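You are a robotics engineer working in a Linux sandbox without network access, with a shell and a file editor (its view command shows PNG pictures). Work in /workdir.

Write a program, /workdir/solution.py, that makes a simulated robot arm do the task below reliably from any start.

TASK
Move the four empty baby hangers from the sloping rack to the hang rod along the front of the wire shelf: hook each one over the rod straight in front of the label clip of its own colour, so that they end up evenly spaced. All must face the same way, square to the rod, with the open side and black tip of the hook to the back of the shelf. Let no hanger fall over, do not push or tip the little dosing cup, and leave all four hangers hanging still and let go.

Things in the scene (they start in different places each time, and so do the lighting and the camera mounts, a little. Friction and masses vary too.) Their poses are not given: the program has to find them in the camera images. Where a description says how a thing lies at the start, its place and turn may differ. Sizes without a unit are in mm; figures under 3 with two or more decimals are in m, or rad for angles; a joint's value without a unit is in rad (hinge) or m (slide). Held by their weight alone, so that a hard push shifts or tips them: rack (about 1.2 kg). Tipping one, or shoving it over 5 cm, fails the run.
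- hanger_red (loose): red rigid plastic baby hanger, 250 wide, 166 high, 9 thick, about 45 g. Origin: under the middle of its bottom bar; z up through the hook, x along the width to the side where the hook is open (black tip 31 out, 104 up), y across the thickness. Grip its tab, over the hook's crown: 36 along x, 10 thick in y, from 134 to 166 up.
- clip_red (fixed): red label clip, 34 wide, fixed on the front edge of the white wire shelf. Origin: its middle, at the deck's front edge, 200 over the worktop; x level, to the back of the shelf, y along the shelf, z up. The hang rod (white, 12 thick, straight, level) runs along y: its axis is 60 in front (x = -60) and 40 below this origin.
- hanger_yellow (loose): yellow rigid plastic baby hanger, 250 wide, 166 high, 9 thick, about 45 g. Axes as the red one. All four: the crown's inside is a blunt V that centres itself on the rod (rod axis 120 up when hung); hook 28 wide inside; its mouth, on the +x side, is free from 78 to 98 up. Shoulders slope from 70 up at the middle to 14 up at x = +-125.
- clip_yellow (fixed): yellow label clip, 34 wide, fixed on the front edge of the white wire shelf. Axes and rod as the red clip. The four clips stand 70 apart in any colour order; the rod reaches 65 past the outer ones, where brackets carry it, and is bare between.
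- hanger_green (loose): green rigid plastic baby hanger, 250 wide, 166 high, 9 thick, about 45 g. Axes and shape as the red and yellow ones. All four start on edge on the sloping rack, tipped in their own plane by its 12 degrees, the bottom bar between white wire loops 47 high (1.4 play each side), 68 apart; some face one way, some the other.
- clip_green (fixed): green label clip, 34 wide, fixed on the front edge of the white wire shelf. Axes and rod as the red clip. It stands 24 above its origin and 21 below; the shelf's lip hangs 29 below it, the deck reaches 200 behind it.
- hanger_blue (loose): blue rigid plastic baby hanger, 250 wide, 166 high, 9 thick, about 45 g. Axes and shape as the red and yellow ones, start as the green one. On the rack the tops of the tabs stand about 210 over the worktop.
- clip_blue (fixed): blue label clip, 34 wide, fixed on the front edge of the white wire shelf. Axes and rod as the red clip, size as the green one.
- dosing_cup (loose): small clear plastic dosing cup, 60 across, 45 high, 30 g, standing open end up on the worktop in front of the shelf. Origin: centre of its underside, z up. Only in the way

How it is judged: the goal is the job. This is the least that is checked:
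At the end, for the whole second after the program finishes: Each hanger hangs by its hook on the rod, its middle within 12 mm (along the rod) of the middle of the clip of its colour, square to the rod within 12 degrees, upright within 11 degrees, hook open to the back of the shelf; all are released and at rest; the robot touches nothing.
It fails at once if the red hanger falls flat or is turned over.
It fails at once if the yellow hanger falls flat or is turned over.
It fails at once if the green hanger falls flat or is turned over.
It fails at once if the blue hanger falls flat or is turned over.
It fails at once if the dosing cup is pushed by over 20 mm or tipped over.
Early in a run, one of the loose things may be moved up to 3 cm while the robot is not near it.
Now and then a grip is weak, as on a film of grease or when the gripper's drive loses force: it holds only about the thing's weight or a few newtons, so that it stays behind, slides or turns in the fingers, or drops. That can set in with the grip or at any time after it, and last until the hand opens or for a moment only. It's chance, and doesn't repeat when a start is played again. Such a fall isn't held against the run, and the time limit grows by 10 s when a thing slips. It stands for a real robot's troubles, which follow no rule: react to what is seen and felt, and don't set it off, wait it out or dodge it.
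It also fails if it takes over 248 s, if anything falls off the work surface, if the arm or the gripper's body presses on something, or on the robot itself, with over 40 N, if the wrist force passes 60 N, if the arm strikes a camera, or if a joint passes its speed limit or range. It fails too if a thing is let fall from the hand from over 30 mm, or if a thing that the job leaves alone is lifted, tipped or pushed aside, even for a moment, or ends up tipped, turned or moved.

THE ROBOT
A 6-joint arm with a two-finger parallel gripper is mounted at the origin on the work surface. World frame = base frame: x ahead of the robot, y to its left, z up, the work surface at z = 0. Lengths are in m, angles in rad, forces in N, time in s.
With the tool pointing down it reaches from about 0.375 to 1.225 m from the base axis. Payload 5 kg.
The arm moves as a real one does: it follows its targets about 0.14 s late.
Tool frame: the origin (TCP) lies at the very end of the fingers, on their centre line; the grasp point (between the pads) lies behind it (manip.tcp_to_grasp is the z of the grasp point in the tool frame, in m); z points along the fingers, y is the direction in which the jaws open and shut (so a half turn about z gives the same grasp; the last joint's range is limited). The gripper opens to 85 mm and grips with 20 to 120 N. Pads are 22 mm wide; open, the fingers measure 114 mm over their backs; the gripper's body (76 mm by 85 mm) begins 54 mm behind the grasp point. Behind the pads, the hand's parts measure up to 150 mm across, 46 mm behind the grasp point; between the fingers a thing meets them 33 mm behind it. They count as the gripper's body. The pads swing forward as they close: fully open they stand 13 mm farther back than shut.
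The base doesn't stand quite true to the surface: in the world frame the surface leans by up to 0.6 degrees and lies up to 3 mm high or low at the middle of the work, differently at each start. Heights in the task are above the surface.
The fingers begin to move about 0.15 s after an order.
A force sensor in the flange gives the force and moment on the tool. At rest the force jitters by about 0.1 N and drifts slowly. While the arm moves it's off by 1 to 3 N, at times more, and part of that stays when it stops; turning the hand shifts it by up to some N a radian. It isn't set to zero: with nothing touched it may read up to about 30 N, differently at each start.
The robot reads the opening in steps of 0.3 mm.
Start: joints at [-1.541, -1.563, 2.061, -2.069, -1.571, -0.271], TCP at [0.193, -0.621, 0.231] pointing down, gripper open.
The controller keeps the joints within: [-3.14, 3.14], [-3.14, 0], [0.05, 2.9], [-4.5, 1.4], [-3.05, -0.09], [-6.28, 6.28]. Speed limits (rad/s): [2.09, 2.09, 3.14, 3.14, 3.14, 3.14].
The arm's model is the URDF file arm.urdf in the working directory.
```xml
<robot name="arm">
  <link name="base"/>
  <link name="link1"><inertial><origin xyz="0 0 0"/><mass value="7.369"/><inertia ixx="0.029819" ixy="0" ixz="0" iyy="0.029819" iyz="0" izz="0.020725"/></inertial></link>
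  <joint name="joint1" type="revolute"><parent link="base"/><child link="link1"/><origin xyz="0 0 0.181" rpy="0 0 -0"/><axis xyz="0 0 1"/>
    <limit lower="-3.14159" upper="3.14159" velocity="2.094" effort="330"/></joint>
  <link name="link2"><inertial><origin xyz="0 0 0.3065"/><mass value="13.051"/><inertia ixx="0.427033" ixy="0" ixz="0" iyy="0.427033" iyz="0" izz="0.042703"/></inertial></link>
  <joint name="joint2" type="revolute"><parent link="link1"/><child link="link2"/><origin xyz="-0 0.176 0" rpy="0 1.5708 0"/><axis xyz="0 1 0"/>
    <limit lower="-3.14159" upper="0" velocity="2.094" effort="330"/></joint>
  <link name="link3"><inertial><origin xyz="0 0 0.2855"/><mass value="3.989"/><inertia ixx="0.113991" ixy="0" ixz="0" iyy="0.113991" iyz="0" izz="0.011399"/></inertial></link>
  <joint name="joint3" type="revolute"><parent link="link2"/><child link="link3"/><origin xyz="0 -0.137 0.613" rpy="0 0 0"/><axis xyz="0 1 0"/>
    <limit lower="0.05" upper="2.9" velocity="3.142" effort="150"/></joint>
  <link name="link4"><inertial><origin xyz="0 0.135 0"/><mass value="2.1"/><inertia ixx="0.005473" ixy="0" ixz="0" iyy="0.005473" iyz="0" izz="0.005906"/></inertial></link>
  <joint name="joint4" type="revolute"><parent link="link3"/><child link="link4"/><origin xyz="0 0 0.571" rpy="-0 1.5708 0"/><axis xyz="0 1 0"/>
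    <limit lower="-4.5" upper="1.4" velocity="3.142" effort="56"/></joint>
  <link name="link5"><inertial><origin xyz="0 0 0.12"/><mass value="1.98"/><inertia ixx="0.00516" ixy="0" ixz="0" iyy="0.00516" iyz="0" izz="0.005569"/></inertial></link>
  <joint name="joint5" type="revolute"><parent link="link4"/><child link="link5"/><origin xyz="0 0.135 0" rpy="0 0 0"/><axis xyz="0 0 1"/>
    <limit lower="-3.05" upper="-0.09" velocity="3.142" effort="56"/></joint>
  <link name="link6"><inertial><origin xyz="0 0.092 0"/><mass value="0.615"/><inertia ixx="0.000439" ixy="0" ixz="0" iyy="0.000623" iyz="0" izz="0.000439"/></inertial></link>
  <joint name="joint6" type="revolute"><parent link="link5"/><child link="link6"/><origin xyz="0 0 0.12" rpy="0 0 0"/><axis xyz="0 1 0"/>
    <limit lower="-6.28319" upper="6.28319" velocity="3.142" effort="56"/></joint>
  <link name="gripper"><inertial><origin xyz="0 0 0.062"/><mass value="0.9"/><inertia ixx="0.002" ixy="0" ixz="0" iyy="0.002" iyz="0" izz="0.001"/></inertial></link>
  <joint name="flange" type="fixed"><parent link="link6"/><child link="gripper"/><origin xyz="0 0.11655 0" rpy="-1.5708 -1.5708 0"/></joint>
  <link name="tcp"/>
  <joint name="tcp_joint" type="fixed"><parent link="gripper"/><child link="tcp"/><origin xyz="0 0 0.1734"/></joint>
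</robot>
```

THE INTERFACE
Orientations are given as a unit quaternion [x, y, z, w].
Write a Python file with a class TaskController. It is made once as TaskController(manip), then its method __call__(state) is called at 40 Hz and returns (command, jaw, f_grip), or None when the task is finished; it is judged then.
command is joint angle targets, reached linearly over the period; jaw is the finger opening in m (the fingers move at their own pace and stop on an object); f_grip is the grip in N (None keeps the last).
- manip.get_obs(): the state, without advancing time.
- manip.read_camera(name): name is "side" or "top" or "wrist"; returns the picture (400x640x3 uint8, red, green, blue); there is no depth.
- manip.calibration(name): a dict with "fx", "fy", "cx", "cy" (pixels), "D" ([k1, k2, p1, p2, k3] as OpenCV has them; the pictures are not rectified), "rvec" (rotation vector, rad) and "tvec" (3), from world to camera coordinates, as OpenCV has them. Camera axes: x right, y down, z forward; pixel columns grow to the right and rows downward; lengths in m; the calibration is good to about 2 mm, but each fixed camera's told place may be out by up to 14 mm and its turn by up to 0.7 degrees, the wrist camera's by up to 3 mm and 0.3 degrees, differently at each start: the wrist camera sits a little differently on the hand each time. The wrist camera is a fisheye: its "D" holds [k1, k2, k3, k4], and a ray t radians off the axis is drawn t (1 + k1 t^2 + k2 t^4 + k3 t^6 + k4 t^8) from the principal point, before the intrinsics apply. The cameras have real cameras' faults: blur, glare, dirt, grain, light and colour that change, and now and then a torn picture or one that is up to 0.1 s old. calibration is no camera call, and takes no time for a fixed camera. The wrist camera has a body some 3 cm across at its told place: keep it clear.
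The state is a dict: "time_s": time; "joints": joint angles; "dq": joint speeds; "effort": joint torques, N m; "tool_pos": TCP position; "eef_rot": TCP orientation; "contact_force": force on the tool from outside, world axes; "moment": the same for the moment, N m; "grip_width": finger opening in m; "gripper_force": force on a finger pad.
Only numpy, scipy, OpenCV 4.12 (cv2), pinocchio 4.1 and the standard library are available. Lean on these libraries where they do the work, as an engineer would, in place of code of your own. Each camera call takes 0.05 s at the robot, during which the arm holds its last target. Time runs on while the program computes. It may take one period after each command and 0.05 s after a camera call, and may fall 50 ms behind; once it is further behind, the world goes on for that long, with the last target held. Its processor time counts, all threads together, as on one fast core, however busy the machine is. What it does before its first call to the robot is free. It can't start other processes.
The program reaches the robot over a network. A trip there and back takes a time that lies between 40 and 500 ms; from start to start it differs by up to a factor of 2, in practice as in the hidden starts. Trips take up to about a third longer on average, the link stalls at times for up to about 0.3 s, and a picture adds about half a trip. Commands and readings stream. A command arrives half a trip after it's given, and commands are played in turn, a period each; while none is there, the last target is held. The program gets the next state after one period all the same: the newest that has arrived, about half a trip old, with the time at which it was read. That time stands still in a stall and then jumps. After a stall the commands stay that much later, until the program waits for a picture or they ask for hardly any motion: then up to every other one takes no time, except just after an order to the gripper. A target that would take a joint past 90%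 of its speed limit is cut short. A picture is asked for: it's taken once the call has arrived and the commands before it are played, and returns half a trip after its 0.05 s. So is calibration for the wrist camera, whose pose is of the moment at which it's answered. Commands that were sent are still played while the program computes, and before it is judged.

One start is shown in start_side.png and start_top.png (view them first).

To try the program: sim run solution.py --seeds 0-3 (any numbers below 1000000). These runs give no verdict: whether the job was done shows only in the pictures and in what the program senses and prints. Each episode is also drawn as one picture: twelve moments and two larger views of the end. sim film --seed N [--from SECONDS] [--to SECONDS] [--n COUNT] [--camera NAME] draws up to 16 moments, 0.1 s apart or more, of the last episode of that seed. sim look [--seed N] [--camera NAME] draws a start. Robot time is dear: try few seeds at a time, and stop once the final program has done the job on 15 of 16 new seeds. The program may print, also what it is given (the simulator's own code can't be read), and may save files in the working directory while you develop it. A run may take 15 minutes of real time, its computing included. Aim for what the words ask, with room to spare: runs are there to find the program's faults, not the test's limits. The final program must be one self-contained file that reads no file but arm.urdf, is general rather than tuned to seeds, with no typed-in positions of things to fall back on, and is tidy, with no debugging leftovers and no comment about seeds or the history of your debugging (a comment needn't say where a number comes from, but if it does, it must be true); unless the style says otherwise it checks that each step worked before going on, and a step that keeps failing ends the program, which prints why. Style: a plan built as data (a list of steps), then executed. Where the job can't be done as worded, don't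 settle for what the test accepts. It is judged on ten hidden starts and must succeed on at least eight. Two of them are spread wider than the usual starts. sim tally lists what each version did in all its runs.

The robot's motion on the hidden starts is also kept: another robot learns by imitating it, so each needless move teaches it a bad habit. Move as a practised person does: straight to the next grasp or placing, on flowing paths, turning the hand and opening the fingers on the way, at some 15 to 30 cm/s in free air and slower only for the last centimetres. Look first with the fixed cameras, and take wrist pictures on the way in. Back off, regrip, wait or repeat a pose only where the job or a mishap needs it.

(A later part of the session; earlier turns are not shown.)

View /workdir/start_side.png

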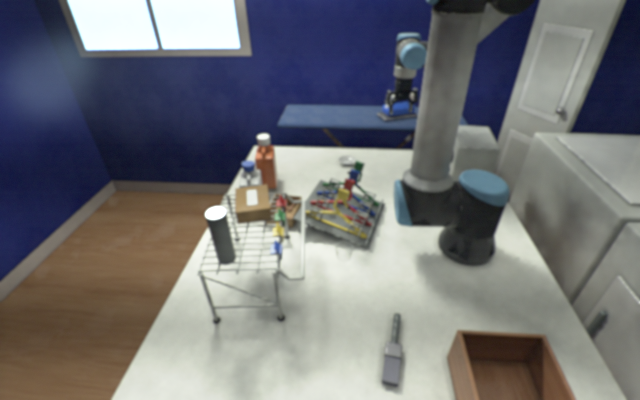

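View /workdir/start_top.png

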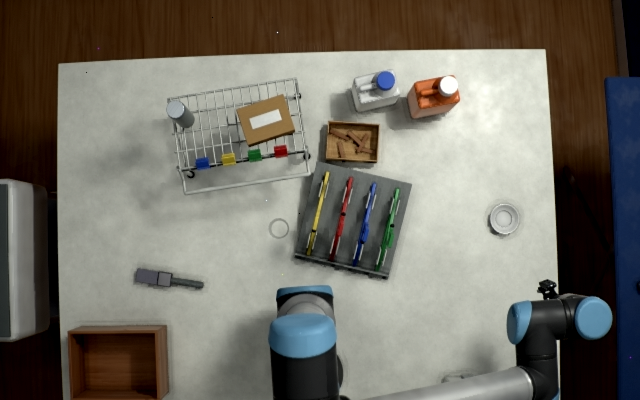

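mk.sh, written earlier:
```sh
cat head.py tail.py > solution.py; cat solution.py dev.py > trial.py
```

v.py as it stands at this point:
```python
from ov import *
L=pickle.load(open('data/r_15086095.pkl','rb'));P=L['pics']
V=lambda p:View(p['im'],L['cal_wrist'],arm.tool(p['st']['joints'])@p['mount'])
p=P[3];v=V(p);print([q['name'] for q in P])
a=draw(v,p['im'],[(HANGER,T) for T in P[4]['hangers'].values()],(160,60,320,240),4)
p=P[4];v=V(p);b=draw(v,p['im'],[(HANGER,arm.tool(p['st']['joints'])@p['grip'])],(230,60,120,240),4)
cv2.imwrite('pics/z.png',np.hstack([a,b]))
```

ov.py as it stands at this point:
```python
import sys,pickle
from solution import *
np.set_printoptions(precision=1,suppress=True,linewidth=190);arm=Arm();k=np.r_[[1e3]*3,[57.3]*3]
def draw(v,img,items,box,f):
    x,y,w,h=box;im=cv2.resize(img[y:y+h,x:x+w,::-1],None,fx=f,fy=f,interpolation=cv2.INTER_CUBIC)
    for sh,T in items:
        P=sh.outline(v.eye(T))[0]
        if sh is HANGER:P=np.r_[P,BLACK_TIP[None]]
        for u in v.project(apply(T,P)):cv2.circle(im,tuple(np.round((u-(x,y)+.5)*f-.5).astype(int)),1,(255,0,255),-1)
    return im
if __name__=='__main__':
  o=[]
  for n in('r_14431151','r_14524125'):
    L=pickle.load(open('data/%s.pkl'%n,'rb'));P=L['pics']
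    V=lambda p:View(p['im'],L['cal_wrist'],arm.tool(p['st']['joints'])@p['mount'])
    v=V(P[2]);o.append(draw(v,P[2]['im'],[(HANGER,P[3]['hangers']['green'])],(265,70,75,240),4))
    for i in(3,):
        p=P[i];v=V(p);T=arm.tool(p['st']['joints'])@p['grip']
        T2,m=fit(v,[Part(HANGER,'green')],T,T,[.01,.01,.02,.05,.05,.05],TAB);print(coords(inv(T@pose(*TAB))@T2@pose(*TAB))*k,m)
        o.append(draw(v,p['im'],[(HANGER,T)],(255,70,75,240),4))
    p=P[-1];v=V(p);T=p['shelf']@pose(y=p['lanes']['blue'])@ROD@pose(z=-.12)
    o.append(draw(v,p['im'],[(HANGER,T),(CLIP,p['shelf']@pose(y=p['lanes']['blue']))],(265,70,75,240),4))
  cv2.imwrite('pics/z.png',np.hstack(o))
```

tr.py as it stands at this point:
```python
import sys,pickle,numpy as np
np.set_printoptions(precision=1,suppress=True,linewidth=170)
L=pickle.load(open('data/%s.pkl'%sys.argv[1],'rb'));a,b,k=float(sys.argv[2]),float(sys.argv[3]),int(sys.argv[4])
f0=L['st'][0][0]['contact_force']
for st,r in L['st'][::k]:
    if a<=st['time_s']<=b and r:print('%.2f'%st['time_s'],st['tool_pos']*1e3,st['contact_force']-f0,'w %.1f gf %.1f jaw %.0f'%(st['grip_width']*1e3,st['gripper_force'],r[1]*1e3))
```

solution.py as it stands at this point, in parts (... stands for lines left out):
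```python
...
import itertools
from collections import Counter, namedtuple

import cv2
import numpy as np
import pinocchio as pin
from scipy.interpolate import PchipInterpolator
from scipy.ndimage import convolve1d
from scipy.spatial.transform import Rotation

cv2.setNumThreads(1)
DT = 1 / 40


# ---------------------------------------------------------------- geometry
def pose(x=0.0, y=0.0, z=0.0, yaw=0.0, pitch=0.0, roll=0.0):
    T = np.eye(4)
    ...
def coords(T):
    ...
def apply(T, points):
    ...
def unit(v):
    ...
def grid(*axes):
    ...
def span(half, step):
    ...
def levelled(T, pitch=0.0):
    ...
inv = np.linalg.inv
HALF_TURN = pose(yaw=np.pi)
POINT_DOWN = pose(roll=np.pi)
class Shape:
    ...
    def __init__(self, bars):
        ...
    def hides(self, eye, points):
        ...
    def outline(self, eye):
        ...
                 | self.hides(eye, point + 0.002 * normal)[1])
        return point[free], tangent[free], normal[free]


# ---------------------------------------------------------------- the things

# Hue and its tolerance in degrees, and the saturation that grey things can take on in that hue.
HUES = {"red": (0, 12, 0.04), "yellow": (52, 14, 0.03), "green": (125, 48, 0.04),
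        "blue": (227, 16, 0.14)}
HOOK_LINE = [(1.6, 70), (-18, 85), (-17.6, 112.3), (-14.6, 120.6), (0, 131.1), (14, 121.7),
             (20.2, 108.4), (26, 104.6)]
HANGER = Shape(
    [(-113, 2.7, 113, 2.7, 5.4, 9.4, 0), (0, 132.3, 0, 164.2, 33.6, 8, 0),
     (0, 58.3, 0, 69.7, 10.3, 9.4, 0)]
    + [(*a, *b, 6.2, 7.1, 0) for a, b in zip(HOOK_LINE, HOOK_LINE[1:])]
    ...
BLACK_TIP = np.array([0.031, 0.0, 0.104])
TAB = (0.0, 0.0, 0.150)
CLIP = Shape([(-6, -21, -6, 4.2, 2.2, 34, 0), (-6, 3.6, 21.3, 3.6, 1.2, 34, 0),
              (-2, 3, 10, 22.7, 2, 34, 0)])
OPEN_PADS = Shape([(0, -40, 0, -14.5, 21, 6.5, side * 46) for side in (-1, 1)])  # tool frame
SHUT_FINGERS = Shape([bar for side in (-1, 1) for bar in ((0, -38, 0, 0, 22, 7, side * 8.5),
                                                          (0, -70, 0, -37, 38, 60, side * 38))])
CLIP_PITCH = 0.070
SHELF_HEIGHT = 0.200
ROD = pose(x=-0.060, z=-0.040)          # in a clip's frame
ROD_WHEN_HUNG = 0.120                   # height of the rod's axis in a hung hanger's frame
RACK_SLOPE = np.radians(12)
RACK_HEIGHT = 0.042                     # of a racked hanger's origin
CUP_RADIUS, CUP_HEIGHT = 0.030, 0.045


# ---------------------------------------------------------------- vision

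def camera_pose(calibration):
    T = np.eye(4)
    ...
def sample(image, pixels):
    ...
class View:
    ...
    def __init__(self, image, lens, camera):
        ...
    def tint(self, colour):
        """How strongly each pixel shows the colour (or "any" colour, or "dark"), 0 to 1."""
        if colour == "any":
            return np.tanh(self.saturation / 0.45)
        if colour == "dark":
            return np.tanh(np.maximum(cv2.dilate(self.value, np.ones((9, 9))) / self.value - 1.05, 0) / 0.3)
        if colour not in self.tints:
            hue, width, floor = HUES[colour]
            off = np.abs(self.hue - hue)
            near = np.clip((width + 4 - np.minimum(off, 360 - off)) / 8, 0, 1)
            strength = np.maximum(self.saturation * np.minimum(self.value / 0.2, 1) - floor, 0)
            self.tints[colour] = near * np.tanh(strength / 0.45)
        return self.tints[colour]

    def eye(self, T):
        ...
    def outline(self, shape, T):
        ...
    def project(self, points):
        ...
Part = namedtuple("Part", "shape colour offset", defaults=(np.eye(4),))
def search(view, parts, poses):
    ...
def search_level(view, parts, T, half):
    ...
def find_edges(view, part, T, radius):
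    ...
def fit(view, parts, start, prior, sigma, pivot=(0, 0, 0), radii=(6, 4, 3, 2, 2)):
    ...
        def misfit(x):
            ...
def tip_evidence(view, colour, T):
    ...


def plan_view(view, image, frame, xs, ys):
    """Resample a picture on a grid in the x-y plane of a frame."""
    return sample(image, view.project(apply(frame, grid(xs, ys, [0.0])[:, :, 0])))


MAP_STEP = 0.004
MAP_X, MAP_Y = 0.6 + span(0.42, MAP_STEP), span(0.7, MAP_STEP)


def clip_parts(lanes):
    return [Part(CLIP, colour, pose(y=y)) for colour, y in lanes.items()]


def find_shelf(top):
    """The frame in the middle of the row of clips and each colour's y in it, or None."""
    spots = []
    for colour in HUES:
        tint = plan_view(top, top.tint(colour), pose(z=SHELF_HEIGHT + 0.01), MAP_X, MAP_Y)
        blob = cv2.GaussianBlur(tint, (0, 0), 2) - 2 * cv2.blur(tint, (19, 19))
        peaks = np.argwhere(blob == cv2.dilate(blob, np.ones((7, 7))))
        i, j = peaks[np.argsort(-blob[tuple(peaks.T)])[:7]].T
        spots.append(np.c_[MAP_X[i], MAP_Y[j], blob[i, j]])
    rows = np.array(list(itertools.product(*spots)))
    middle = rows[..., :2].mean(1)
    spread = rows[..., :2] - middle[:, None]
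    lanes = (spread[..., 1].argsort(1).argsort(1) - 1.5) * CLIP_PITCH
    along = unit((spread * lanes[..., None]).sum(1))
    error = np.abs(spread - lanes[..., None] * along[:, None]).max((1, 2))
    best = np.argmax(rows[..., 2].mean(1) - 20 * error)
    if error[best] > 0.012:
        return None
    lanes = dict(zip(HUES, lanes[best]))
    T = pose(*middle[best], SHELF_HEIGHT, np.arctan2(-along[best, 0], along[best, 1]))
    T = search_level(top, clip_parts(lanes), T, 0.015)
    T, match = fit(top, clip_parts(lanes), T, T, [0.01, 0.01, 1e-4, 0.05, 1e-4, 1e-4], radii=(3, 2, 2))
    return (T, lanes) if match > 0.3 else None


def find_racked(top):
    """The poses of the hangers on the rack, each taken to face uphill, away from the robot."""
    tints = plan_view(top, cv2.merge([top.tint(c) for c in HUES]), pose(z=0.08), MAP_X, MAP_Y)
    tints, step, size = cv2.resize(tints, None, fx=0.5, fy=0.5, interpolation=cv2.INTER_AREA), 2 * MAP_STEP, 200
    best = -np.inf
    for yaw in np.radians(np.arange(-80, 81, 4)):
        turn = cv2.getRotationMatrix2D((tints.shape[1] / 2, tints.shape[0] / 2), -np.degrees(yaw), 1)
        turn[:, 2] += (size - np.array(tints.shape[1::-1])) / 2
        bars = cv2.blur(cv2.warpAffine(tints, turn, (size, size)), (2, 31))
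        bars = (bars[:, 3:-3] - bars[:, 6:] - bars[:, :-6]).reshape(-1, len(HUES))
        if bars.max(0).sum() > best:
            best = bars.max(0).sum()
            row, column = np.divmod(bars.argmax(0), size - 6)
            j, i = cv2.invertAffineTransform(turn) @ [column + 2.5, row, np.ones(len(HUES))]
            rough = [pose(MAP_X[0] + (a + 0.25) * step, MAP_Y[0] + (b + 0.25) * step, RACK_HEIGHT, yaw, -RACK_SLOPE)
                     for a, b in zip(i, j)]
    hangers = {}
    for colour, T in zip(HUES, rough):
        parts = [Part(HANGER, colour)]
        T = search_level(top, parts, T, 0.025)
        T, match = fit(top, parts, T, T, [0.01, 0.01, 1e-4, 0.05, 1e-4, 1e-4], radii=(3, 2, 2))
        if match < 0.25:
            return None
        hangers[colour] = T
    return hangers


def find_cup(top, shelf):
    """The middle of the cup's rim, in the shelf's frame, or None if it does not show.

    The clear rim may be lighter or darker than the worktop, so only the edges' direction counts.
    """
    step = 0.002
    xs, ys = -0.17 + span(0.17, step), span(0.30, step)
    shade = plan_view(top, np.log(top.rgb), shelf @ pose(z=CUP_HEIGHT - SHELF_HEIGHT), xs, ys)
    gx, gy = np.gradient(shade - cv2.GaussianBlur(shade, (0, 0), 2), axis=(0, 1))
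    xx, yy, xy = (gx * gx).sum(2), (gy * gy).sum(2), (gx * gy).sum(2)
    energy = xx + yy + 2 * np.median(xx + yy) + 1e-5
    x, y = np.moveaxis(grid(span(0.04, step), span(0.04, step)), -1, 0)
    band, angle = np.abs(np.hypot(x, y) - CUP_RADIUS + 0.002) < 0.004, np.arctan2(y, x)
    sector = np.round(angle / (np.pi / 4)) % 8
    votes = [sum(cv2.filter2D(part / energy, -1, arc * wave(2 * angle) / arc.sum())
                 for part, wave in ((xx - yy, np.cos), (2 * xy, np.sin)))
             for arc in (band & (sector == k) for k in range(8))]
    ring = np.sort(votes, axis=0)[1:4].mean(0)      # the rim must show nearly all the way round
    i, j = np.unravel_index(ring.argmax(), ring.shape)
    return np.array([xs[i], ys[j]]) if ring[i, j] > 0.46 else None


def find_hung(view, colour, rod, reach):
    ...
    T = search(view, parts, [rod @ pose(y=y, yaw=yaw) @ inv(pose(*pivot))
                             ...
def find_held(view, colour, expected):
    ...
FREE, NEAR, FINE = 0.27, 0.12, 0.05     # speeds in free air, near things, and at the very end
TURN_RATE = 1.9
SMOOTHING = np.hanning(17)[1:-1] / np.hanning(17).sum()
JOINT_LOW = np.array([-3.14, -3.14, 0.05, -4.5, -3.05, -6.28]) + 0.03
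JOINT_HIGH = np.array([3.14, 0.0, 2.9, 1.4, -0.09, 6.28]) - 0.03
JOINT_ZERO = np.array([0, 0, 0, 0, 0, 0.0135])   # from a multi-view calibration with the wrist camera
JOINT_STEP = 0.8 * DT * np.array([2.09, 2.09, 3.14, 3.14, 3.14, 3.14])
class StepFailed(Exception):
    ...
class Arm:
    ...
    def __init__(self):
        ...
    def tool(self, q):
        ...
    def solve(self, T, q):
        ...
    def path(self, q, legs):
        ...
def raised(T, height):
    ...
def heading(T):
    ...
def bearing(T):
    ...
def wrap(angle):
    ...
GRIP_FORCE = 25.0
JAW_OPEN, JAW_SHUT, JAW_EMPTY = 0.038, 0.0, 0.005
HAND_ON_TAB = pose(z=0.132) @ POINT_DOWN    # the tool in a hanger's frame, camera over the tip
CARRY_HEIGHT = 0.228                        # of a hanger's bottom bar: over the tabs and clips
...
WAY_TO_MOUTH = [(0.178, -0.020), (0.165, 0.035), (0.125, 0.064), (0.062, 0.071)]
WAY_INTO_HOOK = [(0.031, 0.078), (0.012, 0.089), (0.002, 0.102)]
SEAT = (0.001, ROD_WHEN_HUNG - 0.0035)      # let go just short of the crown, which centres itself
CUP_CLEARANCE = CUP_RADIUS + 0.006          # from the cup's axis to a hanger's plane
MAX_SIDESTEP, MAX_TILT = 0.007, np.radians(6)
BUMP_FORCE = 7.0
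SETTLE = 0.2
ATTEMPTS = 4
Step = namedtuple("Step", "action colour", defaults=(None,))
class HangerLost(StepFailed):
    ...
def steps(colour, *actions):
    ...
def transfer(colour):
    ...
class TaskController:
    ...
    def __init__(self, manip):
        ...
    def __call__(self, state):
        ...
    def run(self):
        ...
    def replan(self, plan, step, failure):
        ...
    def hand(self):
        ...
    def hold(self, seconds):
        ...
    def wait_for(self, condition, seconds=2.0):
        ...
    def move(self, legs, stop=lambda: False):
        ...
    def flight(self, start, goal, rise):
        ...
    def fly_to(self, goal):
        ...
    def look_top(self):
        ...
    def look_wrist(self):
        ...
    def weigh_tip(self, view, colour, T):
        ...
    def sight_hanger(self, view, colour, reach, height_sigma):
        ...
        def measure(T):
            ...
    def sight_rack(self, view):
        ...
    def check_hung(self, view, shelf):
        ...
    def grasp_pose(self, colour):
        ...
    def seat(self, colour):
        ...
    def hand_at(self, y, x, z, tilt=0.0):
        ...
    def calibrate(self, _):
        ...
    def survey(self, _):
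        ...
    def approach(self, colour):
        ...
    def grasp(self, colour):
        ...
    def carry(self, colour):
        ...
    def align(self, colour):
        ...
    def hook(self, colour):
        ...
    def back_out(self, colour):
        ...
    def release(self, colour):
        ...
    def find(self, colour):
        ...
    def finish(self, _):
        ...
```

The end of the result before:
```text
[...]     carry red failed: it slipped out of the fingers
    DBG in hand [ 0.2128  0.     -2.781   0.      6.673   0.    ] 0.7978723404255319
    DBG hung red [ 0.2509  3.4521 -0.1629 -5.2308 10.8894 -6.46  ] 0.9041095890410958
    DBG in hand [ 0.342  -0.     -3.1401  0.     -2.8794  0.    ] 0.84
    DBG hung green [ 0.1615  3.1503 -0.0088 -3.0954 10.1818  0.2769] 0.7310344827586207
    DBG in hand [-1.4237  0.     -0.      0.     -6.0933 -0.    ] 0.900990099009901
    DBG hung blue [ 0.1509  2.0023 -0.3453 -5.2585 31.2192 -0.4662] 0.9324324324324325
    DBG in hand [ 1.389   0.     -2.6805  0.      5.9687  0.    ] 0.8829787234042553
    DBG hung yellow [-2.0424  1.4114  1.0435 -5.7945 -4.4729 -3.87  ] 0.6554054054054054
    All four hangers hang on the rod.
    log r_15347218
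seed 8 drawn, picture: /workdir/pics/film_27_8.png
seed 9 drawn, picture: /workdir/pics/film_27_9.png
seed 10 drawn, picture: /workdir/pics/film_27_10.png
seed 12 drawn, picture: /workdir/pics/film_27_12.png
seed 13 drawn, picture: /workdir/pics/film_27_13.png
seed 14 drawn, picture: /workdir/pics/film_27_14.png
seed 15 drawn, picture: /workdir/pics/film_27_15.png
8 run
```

```bash
cd /workdir; export OMP_NUM_THREADS=1; grep -e "^seed.*ran" -e "DBG cup" out.txt | cut -c1-32 | tr -s ' \n' ' ' | sed 's/seed/\nseed/g;s/DBG cup//g'; echo; python3 tr.py r_15347218 6 9.5 4; echo; python3 tr.py r_15284999 28 31.5 4; cat > v.py <<'E'
from ov import *
import glob,solution
f0=solution.fit
def f(*a,**k):
    r=f0(*a,**k);print(round(r[1],2),coords(r[0])*k_);return r
k_=k;solution.fit=f
L=pickle.load(open('data/r_15228789.pkl','rb'));p=L['pics'][1];top=View(p['im'],L['cal_top'],camera_pose(L['cal_top']))
print(find_shelf(top),find_racked(top) is None)
cv2.imwrite('pics/z.png',np.hstack([cv2.resize(p['im'][...,::-1],None,fx=2,fy=2),cv2.cvtColor(np.vstack([top.tint('yellow'),top.tint('green')])*255,8).astype(np.uint8)]))
for n in ('r_15277181','r_15337346','r_14431151','r_15347218'):
    L=pickle.load(open('data/%s.pkl'%n,'rb'));print(n,sorted({round(s['gripper_force']) for s,r in L['st'] if s['grip_width']<.011 and r and r[1]==0}))
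E
python3 v.py
```

View /workdir/pics/z.png

```text

seed 8: ran (58.0 s, 1.1 s of it  [-0.15 -0.154] {'re  [-0.15 -0.154]  [-0.15 -0.154]  [-0.154 -0.156]  [-0.15 -0.154] 
seed 9: ran (53.48 s, 1.12 s of  None {'red': np.floa  None  None  None  None 
seed 10: ran (57.25 s, 1.09 s of  [-0.11 -0.192] {'re  [-0.11 -0.192]  [-0.11 -0.192]  [-0.11 -0.194]  [-0.11 -0.192] 
seed 11: ran (3.83 s, 0.58 s of 
seed 12: ran (52.4 s, 1.02 s of  [-0.124 -0.248] {'re  [-0.124 -0.248]  [-0.122 -0.246]  [-0.122 -0.246]  [-0.124 -0.248] 
seed 13: ran (57.14 s, 1.05 s of  [-0.166 -0.226] {'re  [-0.166 -0.226]  [-0.166 -0.226]  [-0.166 -0.226]  [-0.166 -0.226] 
seed 14: ran (51.21 s, 1.08 s of  [-0.156 -0.088] {'re  [-0.156 -0.088]  [-0.156 -0.088]  None  None 
seed 15: ran (58.89 s, 1.15 s of  [-0.226 -0.176] {'re  [-0.226 -0.178]  [-0.226 -0.178]  [-0.226 -0.178]  [-0.226 -0.178] 
6.05 [445.5 -98.7 200.1] [-4.2  0.   1.3] w 38.0 gf 0.0 jaw 38
6.17 [448.4 -98.6 186.4] [-4.  -0.5  1.1] w 38.0 gf 0.0 jaw 38
6.26 [449.9 -98.4 179.2] [-3.  -0.7  0.9] w 38.0 gf 0.0 jaw 38
6.37 [451.3 -98.3 172.3] [-3.5 -0.4 -0.1] w 38.0 gf 0.0 jaw 0
6.47 [452.2 -98.3 168.3] [-3.1 -0.8 -0.4] w 38.0 gf 0.0 jaw 0
6.57 [452.6 -98.2 166.3] [-3.7 -0.4  0.2] w 38.0 gf 0.0 jaw 0
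6.57 [452.6 -98.2 166.3] [-3.7 -0.4  0.2] w 38.0 gf 0.0 jaw 0
6.57 [452.6 -98.2 166.3] [-3.7 -0.4  0.2] w 38.0 gf 0.0 jaw 0
6.88 [452.8 -98.3 165.5] [-3.7 -0.5  0.7] w 14.7 gf 0.0 jaw 0
6.97 [452.9 -98.4 165.6] [-3.5 -1.5  0.2] w 9.8 gf 28.6 jaw 0
7.06 [452.9 -98.4 165.6] [-3.6 -1.6  0.4] w 9.8 gf 28.6 jaw 0
7.17 [452.9 -98.4 165.6] [-3.5 -2.5 -0.2] w 9.8 gf 25.2 jaw 0
7.27 [452.9 -98.4 165.6] [-3.7 -1.4  0.8] w 10.1 gf 1.5 jaw 0
7.36 [452.9 -98.3 165.6] [-3.6 -1.1  0.6] w 10.1 gf 1.4 jaw 0
7.47 [452.9 -98.3 165.8] [-3.5 -1.   0.5] w 10.1 gf 1.4 jaw 0
7.56 [452.8 -98.3 167.2] [-4.  -0.5  0. ] w 10.1 gf 1.4 jaw 0
7.65 [452.7 -98.4 171.3] [-4.3 -1.3 -0.8] w 10.1 gf 1.2 jaw 0
7.75 [452.8 -98.4 179.9] [-3.9 -0.7 -1.1] w 10.1 gf 0.5 jaw 0
7.85 [452.8 -98.7 193. ] [-2.  -3.4  0.3] w 10.1 gf 1.3 jaw 0
7.96 [453.  -98.9 212.1] [-4.4 -0.6 -2.5] w 1.4 gf 0.0 jaw 0
8.07 [454.  -98.2 237.9] [-5.4  0.2 -0.6] w 0.0 gf 0.0 jaw 0
8.18 [456.6 -96.1 264.9] [-4.8 -0.2  1.4] w 0.0 gf 0.0 jaw 0
8.28 [460.6 -91.9 295. ] [-4.5 -1.9 -0.2] w 0.0 gf 0.0 jaw 0
8.38 [464.9 -85.9 323.5] [-4.8 -1.6  0.4] w 0.0 gf 0.0 jaw 0
8.46 [467.5 -81.1 340.8] [-3.3 -0.9  3.3] w 0.0 gf 0.0 jaw 0
8.57 [468.6 -78.  349.9] [-3.7 -0.3  0.4] w 0.0 gf 0.0 jaw 0
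8.68 [468.5 -77.3 351.4] [-4.  -0.5 -0.1] w 0.0 gf 0.0 jaw 0
8.77 [468.5 -77.3 351.7] [-3.9 -1.   0.1] w 0.0 gf 0.0 jaw 0
8.85 [468.4 -77.1 351.6] [-3.8 -0.8  0. ] w 0.0 gf 0.0 jaw 0
8.97 [468.4 -77.2 351.7] [-3.9 -0.8  0.1] w 0.0 gf 0.0 jaw 0
9.07 [468.4 -77.2 351.7] [-3.8 -0.7  0.1] w 0.0 gf 0.0 jaw 38

28.01 [ 451.7 -199.2  239.6] [8.1 1.2 0.8] w 38.0 gf 0.0 jaw 38
28.10 [ 451.8 -199.1  239.6] [7.9 0.8 1. ] w 38.0 gf 0.0 jaw 38
28.21 [ 452.1 -199.1  238.5] [7.8 0.7 1.5] w 38.0 gf 0.0 jaw 38
28.32 [ 453.2 -199.   234.8] [ 6.9 -0.4  1.9] w 38.0 gf 0.0 jaw 38
28.41 [ 455.2 -198.7  227.6] [8.1 1.1 0.9] w 38.0 gf 0.0 jaw 38
28.52 [ 458.  -198.3  216. ] [ 8.5  1.5 -0.6] w 38.0 gf 0.0 jaw 38
28.61 [ 460.3 -198.2  205.3] [8.1 0.9 0.9] w 38.0 gf 0.0 jaw 38
28.72 [ 462.7 -198.2  193.5] [7.7 1.  0.9] w 38.0 gf 0.0 jaw 38
28.82 [ 464.3 -198.3  184.9] [7.4 0.7 0.9] w 38.0 gf 0.0 jaw 38
28.92 [ 465.6 -198.3  178.6] [8.5 0.3 0.4] w 38.0 gf 0.0 jaw 0
29.01 [ 466.4 -198.3  174.7] [8.3 0.5 1.1] w 38.0 gf 0.0 jaw 0
29.12 [ 466.9 -198.3  172.5] [7.5 0.5 1.2] w 38.0 gf 0.0 jaw 0
29.22 [ 467.  -198.4  171.8] [7.2 0.5 1.1] w 38.0 gf 0.0 jaw 0
29.31 [ 467.1 -198.4  171.6] [7.7 0.4 1.2] w 32.1 gf 0.0 jaw 0
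29.42 [ 467.1 -198.4  171.6] [7.6 0.4 1. ] w 16.1 gf 0.0 jaw 0
29.52 [ 467.2 -198.5  171.7] [7.4 0.2 1.9] w 9.8 gf 26.9 jaw 0
29.60 [ 467.1 -198.5  171.7] [7.3 0.2 1.9] w 9.8 gf 26.9 jaw 0
29.72 [ 467.1 -198.5  171.7] [7.4 0.4 1.5] w 9.8 gf 25.7 jaw 0
29.82 [ 467.1 -198.4  171.6] [7.3 0.4 0.9] w 10.1 gf 1.9 jaw 0
29.92 [ 467.1 -198.4  172. ] [7.3 0.6 0.6] w 10.1 gf 1.7 jaw 0
30.02 [ 467.  -198.4  174.2] [ 7.8 -0.3  1.3] w 10.1 gf 1.5 jaw 0
30.10 [ 467.  -198.3  177.7] [ 8.   1.1 -0.1] w 10.1 gf 1.4 jaw 0
30.21 [ 467.  -198.3  186.9] [ 7.3  0.2 -0.2] w 10.1 gf 1.1 jaw 0
30.32 [ 467.  -198.3  201.5] [7.  0.3 0.3] w 9.8 gf 1.6 jaw 0
30.42 [ 467.2 -198.3  219.5] [ 6.5 -0.   0.4] w 0.3 gf 0.0 jaw 0
30.52 [ 468.1 -197.5  241.4] [ 6.3  1.  -1.5] w 0.0 gf 0.0 jaw 0
30.62 [ 470.3 -194.8  267.9] [ 6.9  0.1 -0.4] w 0.0 gf 0.0 jaw 0
30.71 [ 473.6 -190.4  294.7] [10.3  1.2 -0.5] w 0.0 gf 0.0 jaw 0
30.81 [ 476.6 -185.8  317.4] [8.3 1.  1.7] w 0.0 gf 0.0 jaw 0
30.90 [ 477.4 -183.8  324.9] [8.4 0.6 0.4] w 0.0 gf 0.0 jaw 0
31.01 [ 477.3 -183.1  326.7] [ 8.   0.4 -0.8] w 0.0 gf 0.0 jaw 0
31.11 [ 477.2 -182.9  327. ] [ 8.2  0.5 -0.3] w 0.0 gf 0.0 jaw 0
31.21 [ 477.2 -182.9  327.1] [ 8.1  0.4 -0.6] w 0.0 gf 0.0 jaw 0
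31.30 [ 477.2 -182.9  327.1] [ 8.2  0.4 -0.6] w 0.0 gf 0.0 jaw 0
31.42 [ 477.2 -182.8  327.1] [ 8.3  0.1 -0.7] w 0.0 gf 0.0 jaw 0
0.82 [501.  109.9 200.   -0.3  -0.   -0. ]
0.0 [409. 146.  42.   0. -12.   0.]
(array([[ 1. ,  0. , -0. ,  0.5],
       [-0. ,  1. ,  0. ,  0.1],
       [ 0. , -0. ,  1. ,  0.2],
       [ 0. ,  0. ,  0. ,  1. ]]), {'red': np.float64(0.035), 'yellow': np.float64(-0.035), 'green': np.float64(-0.10500000000000001), 'blue': np.float64(0.10500000000000001)}) True
r_15277181 [0, 6, 7, 8, 10, 25, 26, 27, 28]
r_15337346 [0, 10, 27, 28]
r_14431151 [3, 5, 12, 15, 31, 32, 33, 34, 35, 37]
r_15347218 [0, 1, 2, 4, 9, 11, 25, 26, 27, 28, 29]
```

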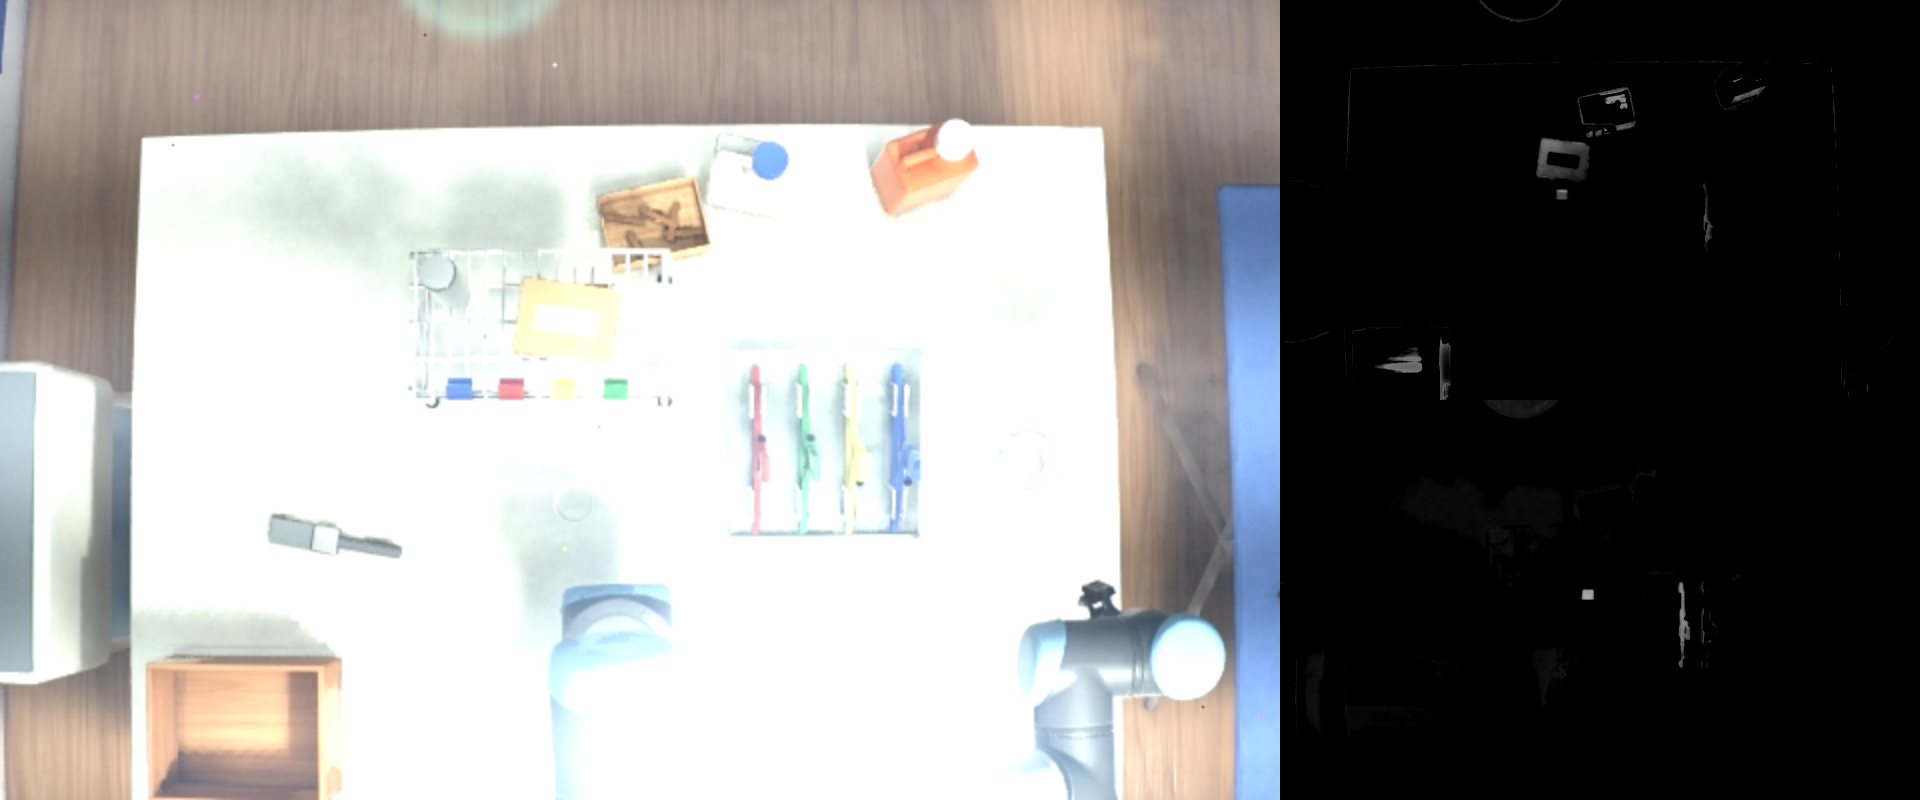

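```bash
cd /workdir; export OMP_NUM_THREADS=1 OPENBLAS_NUM_THREADS=1; python3 - <<'E'
s=open('head.py').read()
s=s.replace('''{"red": (0, 12, 0.04), "yellow": (52, 14, 0.03), "green": (125, 48, 0.04),
        "blue": (227, 16, 0.14)}''','''{"red": (352, 19, 0.04), "yellow": (57, 19, 0.03), "green": (128, 48, 0.04),
        "blue": (231, 20, 0.14)}''')
s=s.replace("""            self.tints[colour] = near * np.tanh(strength / 0.45)""","""            peak = cv2.blur(cv2.dilate(near * strength, np.ones((25, 25), np.uint8)), (9, 9))
            self.tints[colour] = near * np.tanh(strength / np.clip(0.8 * peak, 0.15, 0.45))""")
a=s.index("def find_racked");b=s.index("def find_cup")
s=s[:a]+'''def find_racked(top):
    """The poses of the hangers on the rack, each taken to face uphill (away from the robot), or None."""
    tints = cv2.GaussianBlur(cv2.merge([top.tint(colour) for colour in HUES]), (0, 0), 1)
    cells = 8
    step = RACK_PITCH / cells
    offsets = span(0.6, step)
    best = -np.inf
    for yaw in np.radians(np.arange(-72, 73, 4)):
        frame = pose(0.55, -0.15, 0.08, yaw)
        bars = cv2.blur(plan_view(top, tints, frame, offsets, offsets), (1, round(0.25 / step)))
        bars = bars[:, 3:-3] - np.maximum(bars[:, 6:], bars[:, :-6])
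        slots = np.stack([bars[:, k * cells:bars.shape[1] - (3 - k) * cells] for k in range(4)])
        score = np.minimum.reduce([slots[..., c].max(0) for c in range(4)]) + slots.max(0).mean(2)
        i, j = np.unravel_index(score.argmax(), score.shape)
        if score[i, j] > best:
            best = score[i, j]
            _, slot = linear_sum_assignment(-slots[:, i, j].T)
            rough = [frame @ pose(offsets[i], offsets[j + 3 + k * cells], RACK_HEIGHT - frame[2, 3],
                                  pitch=-RACK_SLOPE) for k in slot]
    hangers, matches = {}, []
    for colour, T in zip(HUES, rough):
        parts = [Part(HANGER, colour)]
        T = search_level(top, parts, T, 0.025)
        hangers[colour], match = fit(top, parts, T, T, LEVEL_SIGMA, radii=(3, 2, 2))
        matches.append(match)
    return hangers if np.median(matches) > 0.3 else None


'''+s[b:]
s=s.replace("[0.01, 0.01, 1e-4, 0.05, 1e-4, 1e-4]","LEVEL_SIGMA").replace("MAP_STEP = 0.004\n","LEVEL_SIGMA = [0.01, 0.01, 1e-4, 0.05, 1e-4, 1e-4]     # a fit that only shifts and turns on the level\nMAP_STEP = 0.004\n")
s=s.replace("RACK_SLOPE = np.radians(12)","RACK_SLOPE, RACK_PITCH = np.radians(12), 0.068").replace("from scipy.spatial","from scipy.optimize import linear_sum_assignment\nfrom scipy.spatial")
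s=s.replace("-0.17 + span(0.17, step), span(0.30, step)","-0.22 + span(0.20, step), span(0.36, step)")
open('head.py','w').write(s)
E
sh mk.sh; cat > tt.py <<'E'
from ov import *
import glob,solution,time
np.set_printoptions(precision=3)
f0=solution.fit
def f(*a,**k):
    r=f0(*a,**k);print('%.2f'%r[1],end=' ');return r
solution.fit=f
for fn in sorted(glob.glob('data/r_*'))[int(sys.argv[1]):]:
    d=pickle.load(open(fn,'rb'));im=[p for p in d['pics'] if p['name']=='top'][0]['im'];cal=d['cal_top']
    print(fn[5:15],end=' ');top=View(im,cal,camera_pose(cal))
    S=find_shelf(top);t=time.time();H=find_racked(top);t=time.time()-t
    print(find_cup(top,S[0]),round(t,2),coords(S[0])[[0,1,3]],coords(H['red'])[[0,1,3]],[round(float(tip_evidence(top,k,T)),1) for k,T in H.items()])
E
python3 tt.py 0
cat solution.py dev.py - > drop.py <<'E'
_B2 = TaskController
class TaskController(_B2):
    n = 0
    def __call__(s, st):
        r = super().__call__(st)
        if r and s.grip is not None and s.hand[1, 3] > 0.03 and s.hand[2, 3] > .3 and s.n == 0: s.n = 1
        if r and 0 < s.n < 10: s.n += 1; return r[0], 0.02, r[2]
        return r
    def find(s, c):
        yield from s.fly_to(s.home); s.look_top(); s.manip.read_camera('side'); yield None
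E
sim run drop.py --seeds 9 | grep -v DBG
```

```text
r_14431151 0.89 0.90 0.78 0.78 0.80 [-0.288 -0.056] 0.17 [0.675 0.151 0.111] [ 0.473 -0.227 -0.407] [1.3, -1.1, 1.4, -2.0]
r_14517614 0.87 0.97 0.95 0.91 0.76 [-0.176 -0.2  ] 0.16 [0.561 0.324 0.072] [ 0.495 -0.06  -0.217] [2.0, -0.6, 1.3, -1.4]
r_14521778 0.89 0.92 0.90 0.94 0.99 [-0.262 -0.104] 0.13 [0.652 0.265 0.234] [ 0.564 -0.005  0.042] [2.0, -0.9, 2.0, -1.6]
r_14524125 0.76 0.90 0.96 0.92 0.74 [-0.12  -0.118] 0.13 [ 0.555  0.152 -0.013] [ 0.503 -0.103 -0.15 ] [2.0, -1.7, 2.0, -1.4]
r_14524489 0.89 0.72 0.64 0.78 0.72 [-0.27  -0.256] 0.14 [0.612 0.267 0.061] [ 0.41  -0.312 -0.312] [1.4, -0.4, 0.9, -1.1]
r_15086095 0.86 0.74 0.94 0.87 0.83 [-0.188 -0.192] 0.17 [0.567 0.328 0.073] [ 0.446 -0.247 -0.199] [1.3, -1.4, 0.8, -1.5]
r_15112321 0.94 0.86 0.65 0.84 0.76 [-0.248  0.07 ] 0.16 [0.677 0.085 0.175] [ 0.509 -0.246  0.021] [1.5, -1.0, 1.9, -2.0]
r_15113243 0.81 0.89 0.78 0.84 0.93 [-0.15  -0.076] 0.14 [0.584 0.2   0.249] [ 0.52  -0.106 -0.109] [1.3, -0.9, 0.8, -2.0]
r_15117661 0.77 0.88 0.95 0.93 0.69 [-0.118 -0.118] 0.13 [ 0.555  0.152 -0.013] [ 0.503 -0.103 -0.15 ] [2.0, -1.9, 2.0, -1.6]
r_15228789 0.84 0.86 0.36 0.89 0.61 [-0.146 -0.038] 0.12 [ 0.501  0.11  -0.005] [ 0.432 -0.195  0.007] [0.6, -0.6, 0.6, -0.6]
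r_15273227 0.81 0.97 0.88 0.85 0.78 None 0.12 [0.614 0.283 0.241] [ 0.517 -0.124 -0.051] [1.6, -1.4, 1.2, -1.5]
r_15277181 0.79 0.92 0.80 0.90 0.83 [-0.11  -0.192] 0.12 [0.512 0.31  0.063] [ 0.408 -0.22  -0.285] [1.2, -0.8, 1.0, -1.5]
r_15279522 0.74 0.92 0.84 0.81 0.72 [-0.124 -0.248] 0.12 [0.579 0.321 0.035] [ 0.52  -0.067 -0.317] [1.0, -2.0, 1.3, -1.5]
r_15284999 0.86 0.96 0.72 0.80 0.60 [-0.15  -0.154] 0.13 [0.568 0.302 0.309] [ 0.5   -0.073 -0.041] [2.0, 0.0, 2.0, -1.0]
r_15333607 0.85 0.85 0.81 0.79 0.95 [-0.168 -0.226] 0.12 [0.608 0.324 0.074] [ 0.479 -0.186 -0.155] [1.9, -1.0, 1.9, -1.8]
r_15337346 0.89 0.94 0.97 0.86 0.89 [-0.156 -0.088] 0.12 [0.541 0.199 0.286] [ 0.469 -0.12  -0.053] [1.2, -2.0, 0.8, -2.0]
r_15347218 0.78 0.92 0.80 0.83 0.81 [-0.226 -0.176] 0.12 [0.581 0.24  0.173] [ 0.477 -0.09  -0.011] [1.4, -1.5, 1.7, -2.0]
seed 9: ran (15.53 s, 0.46 s of it while the program computed)
  peaks (forces smoothed over 0.04 s; joint_speed as a share of its limit): {'wrist_N': 2.42, 'joint_speed': 0.45}
  printed:
    carry red failed: it slipped out of the fingers
    log r_15429161
seed 9 drawn, picture: /workdir/pics/film_28_9.png
1 run
```

View /workdir/pics/film_28_9.png

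```bash
cd /workdir; python3 - <<'E'
import pickle,cv2,numpy as np
L=pickle.load(open('/workdir/data/r_15429161.pkl','rb'))
cv2.imwrite('/workdir/pics/z.png',np.hstack([cv2.resize(p['im'][100:330,150:450,::-1],None,fx=3,fy=3,interpolation=cv2.INTER_CUBIC) for p in L['pics'] if p['name']=='top'][::2]))
E
```

View /workdir/pics/z.png

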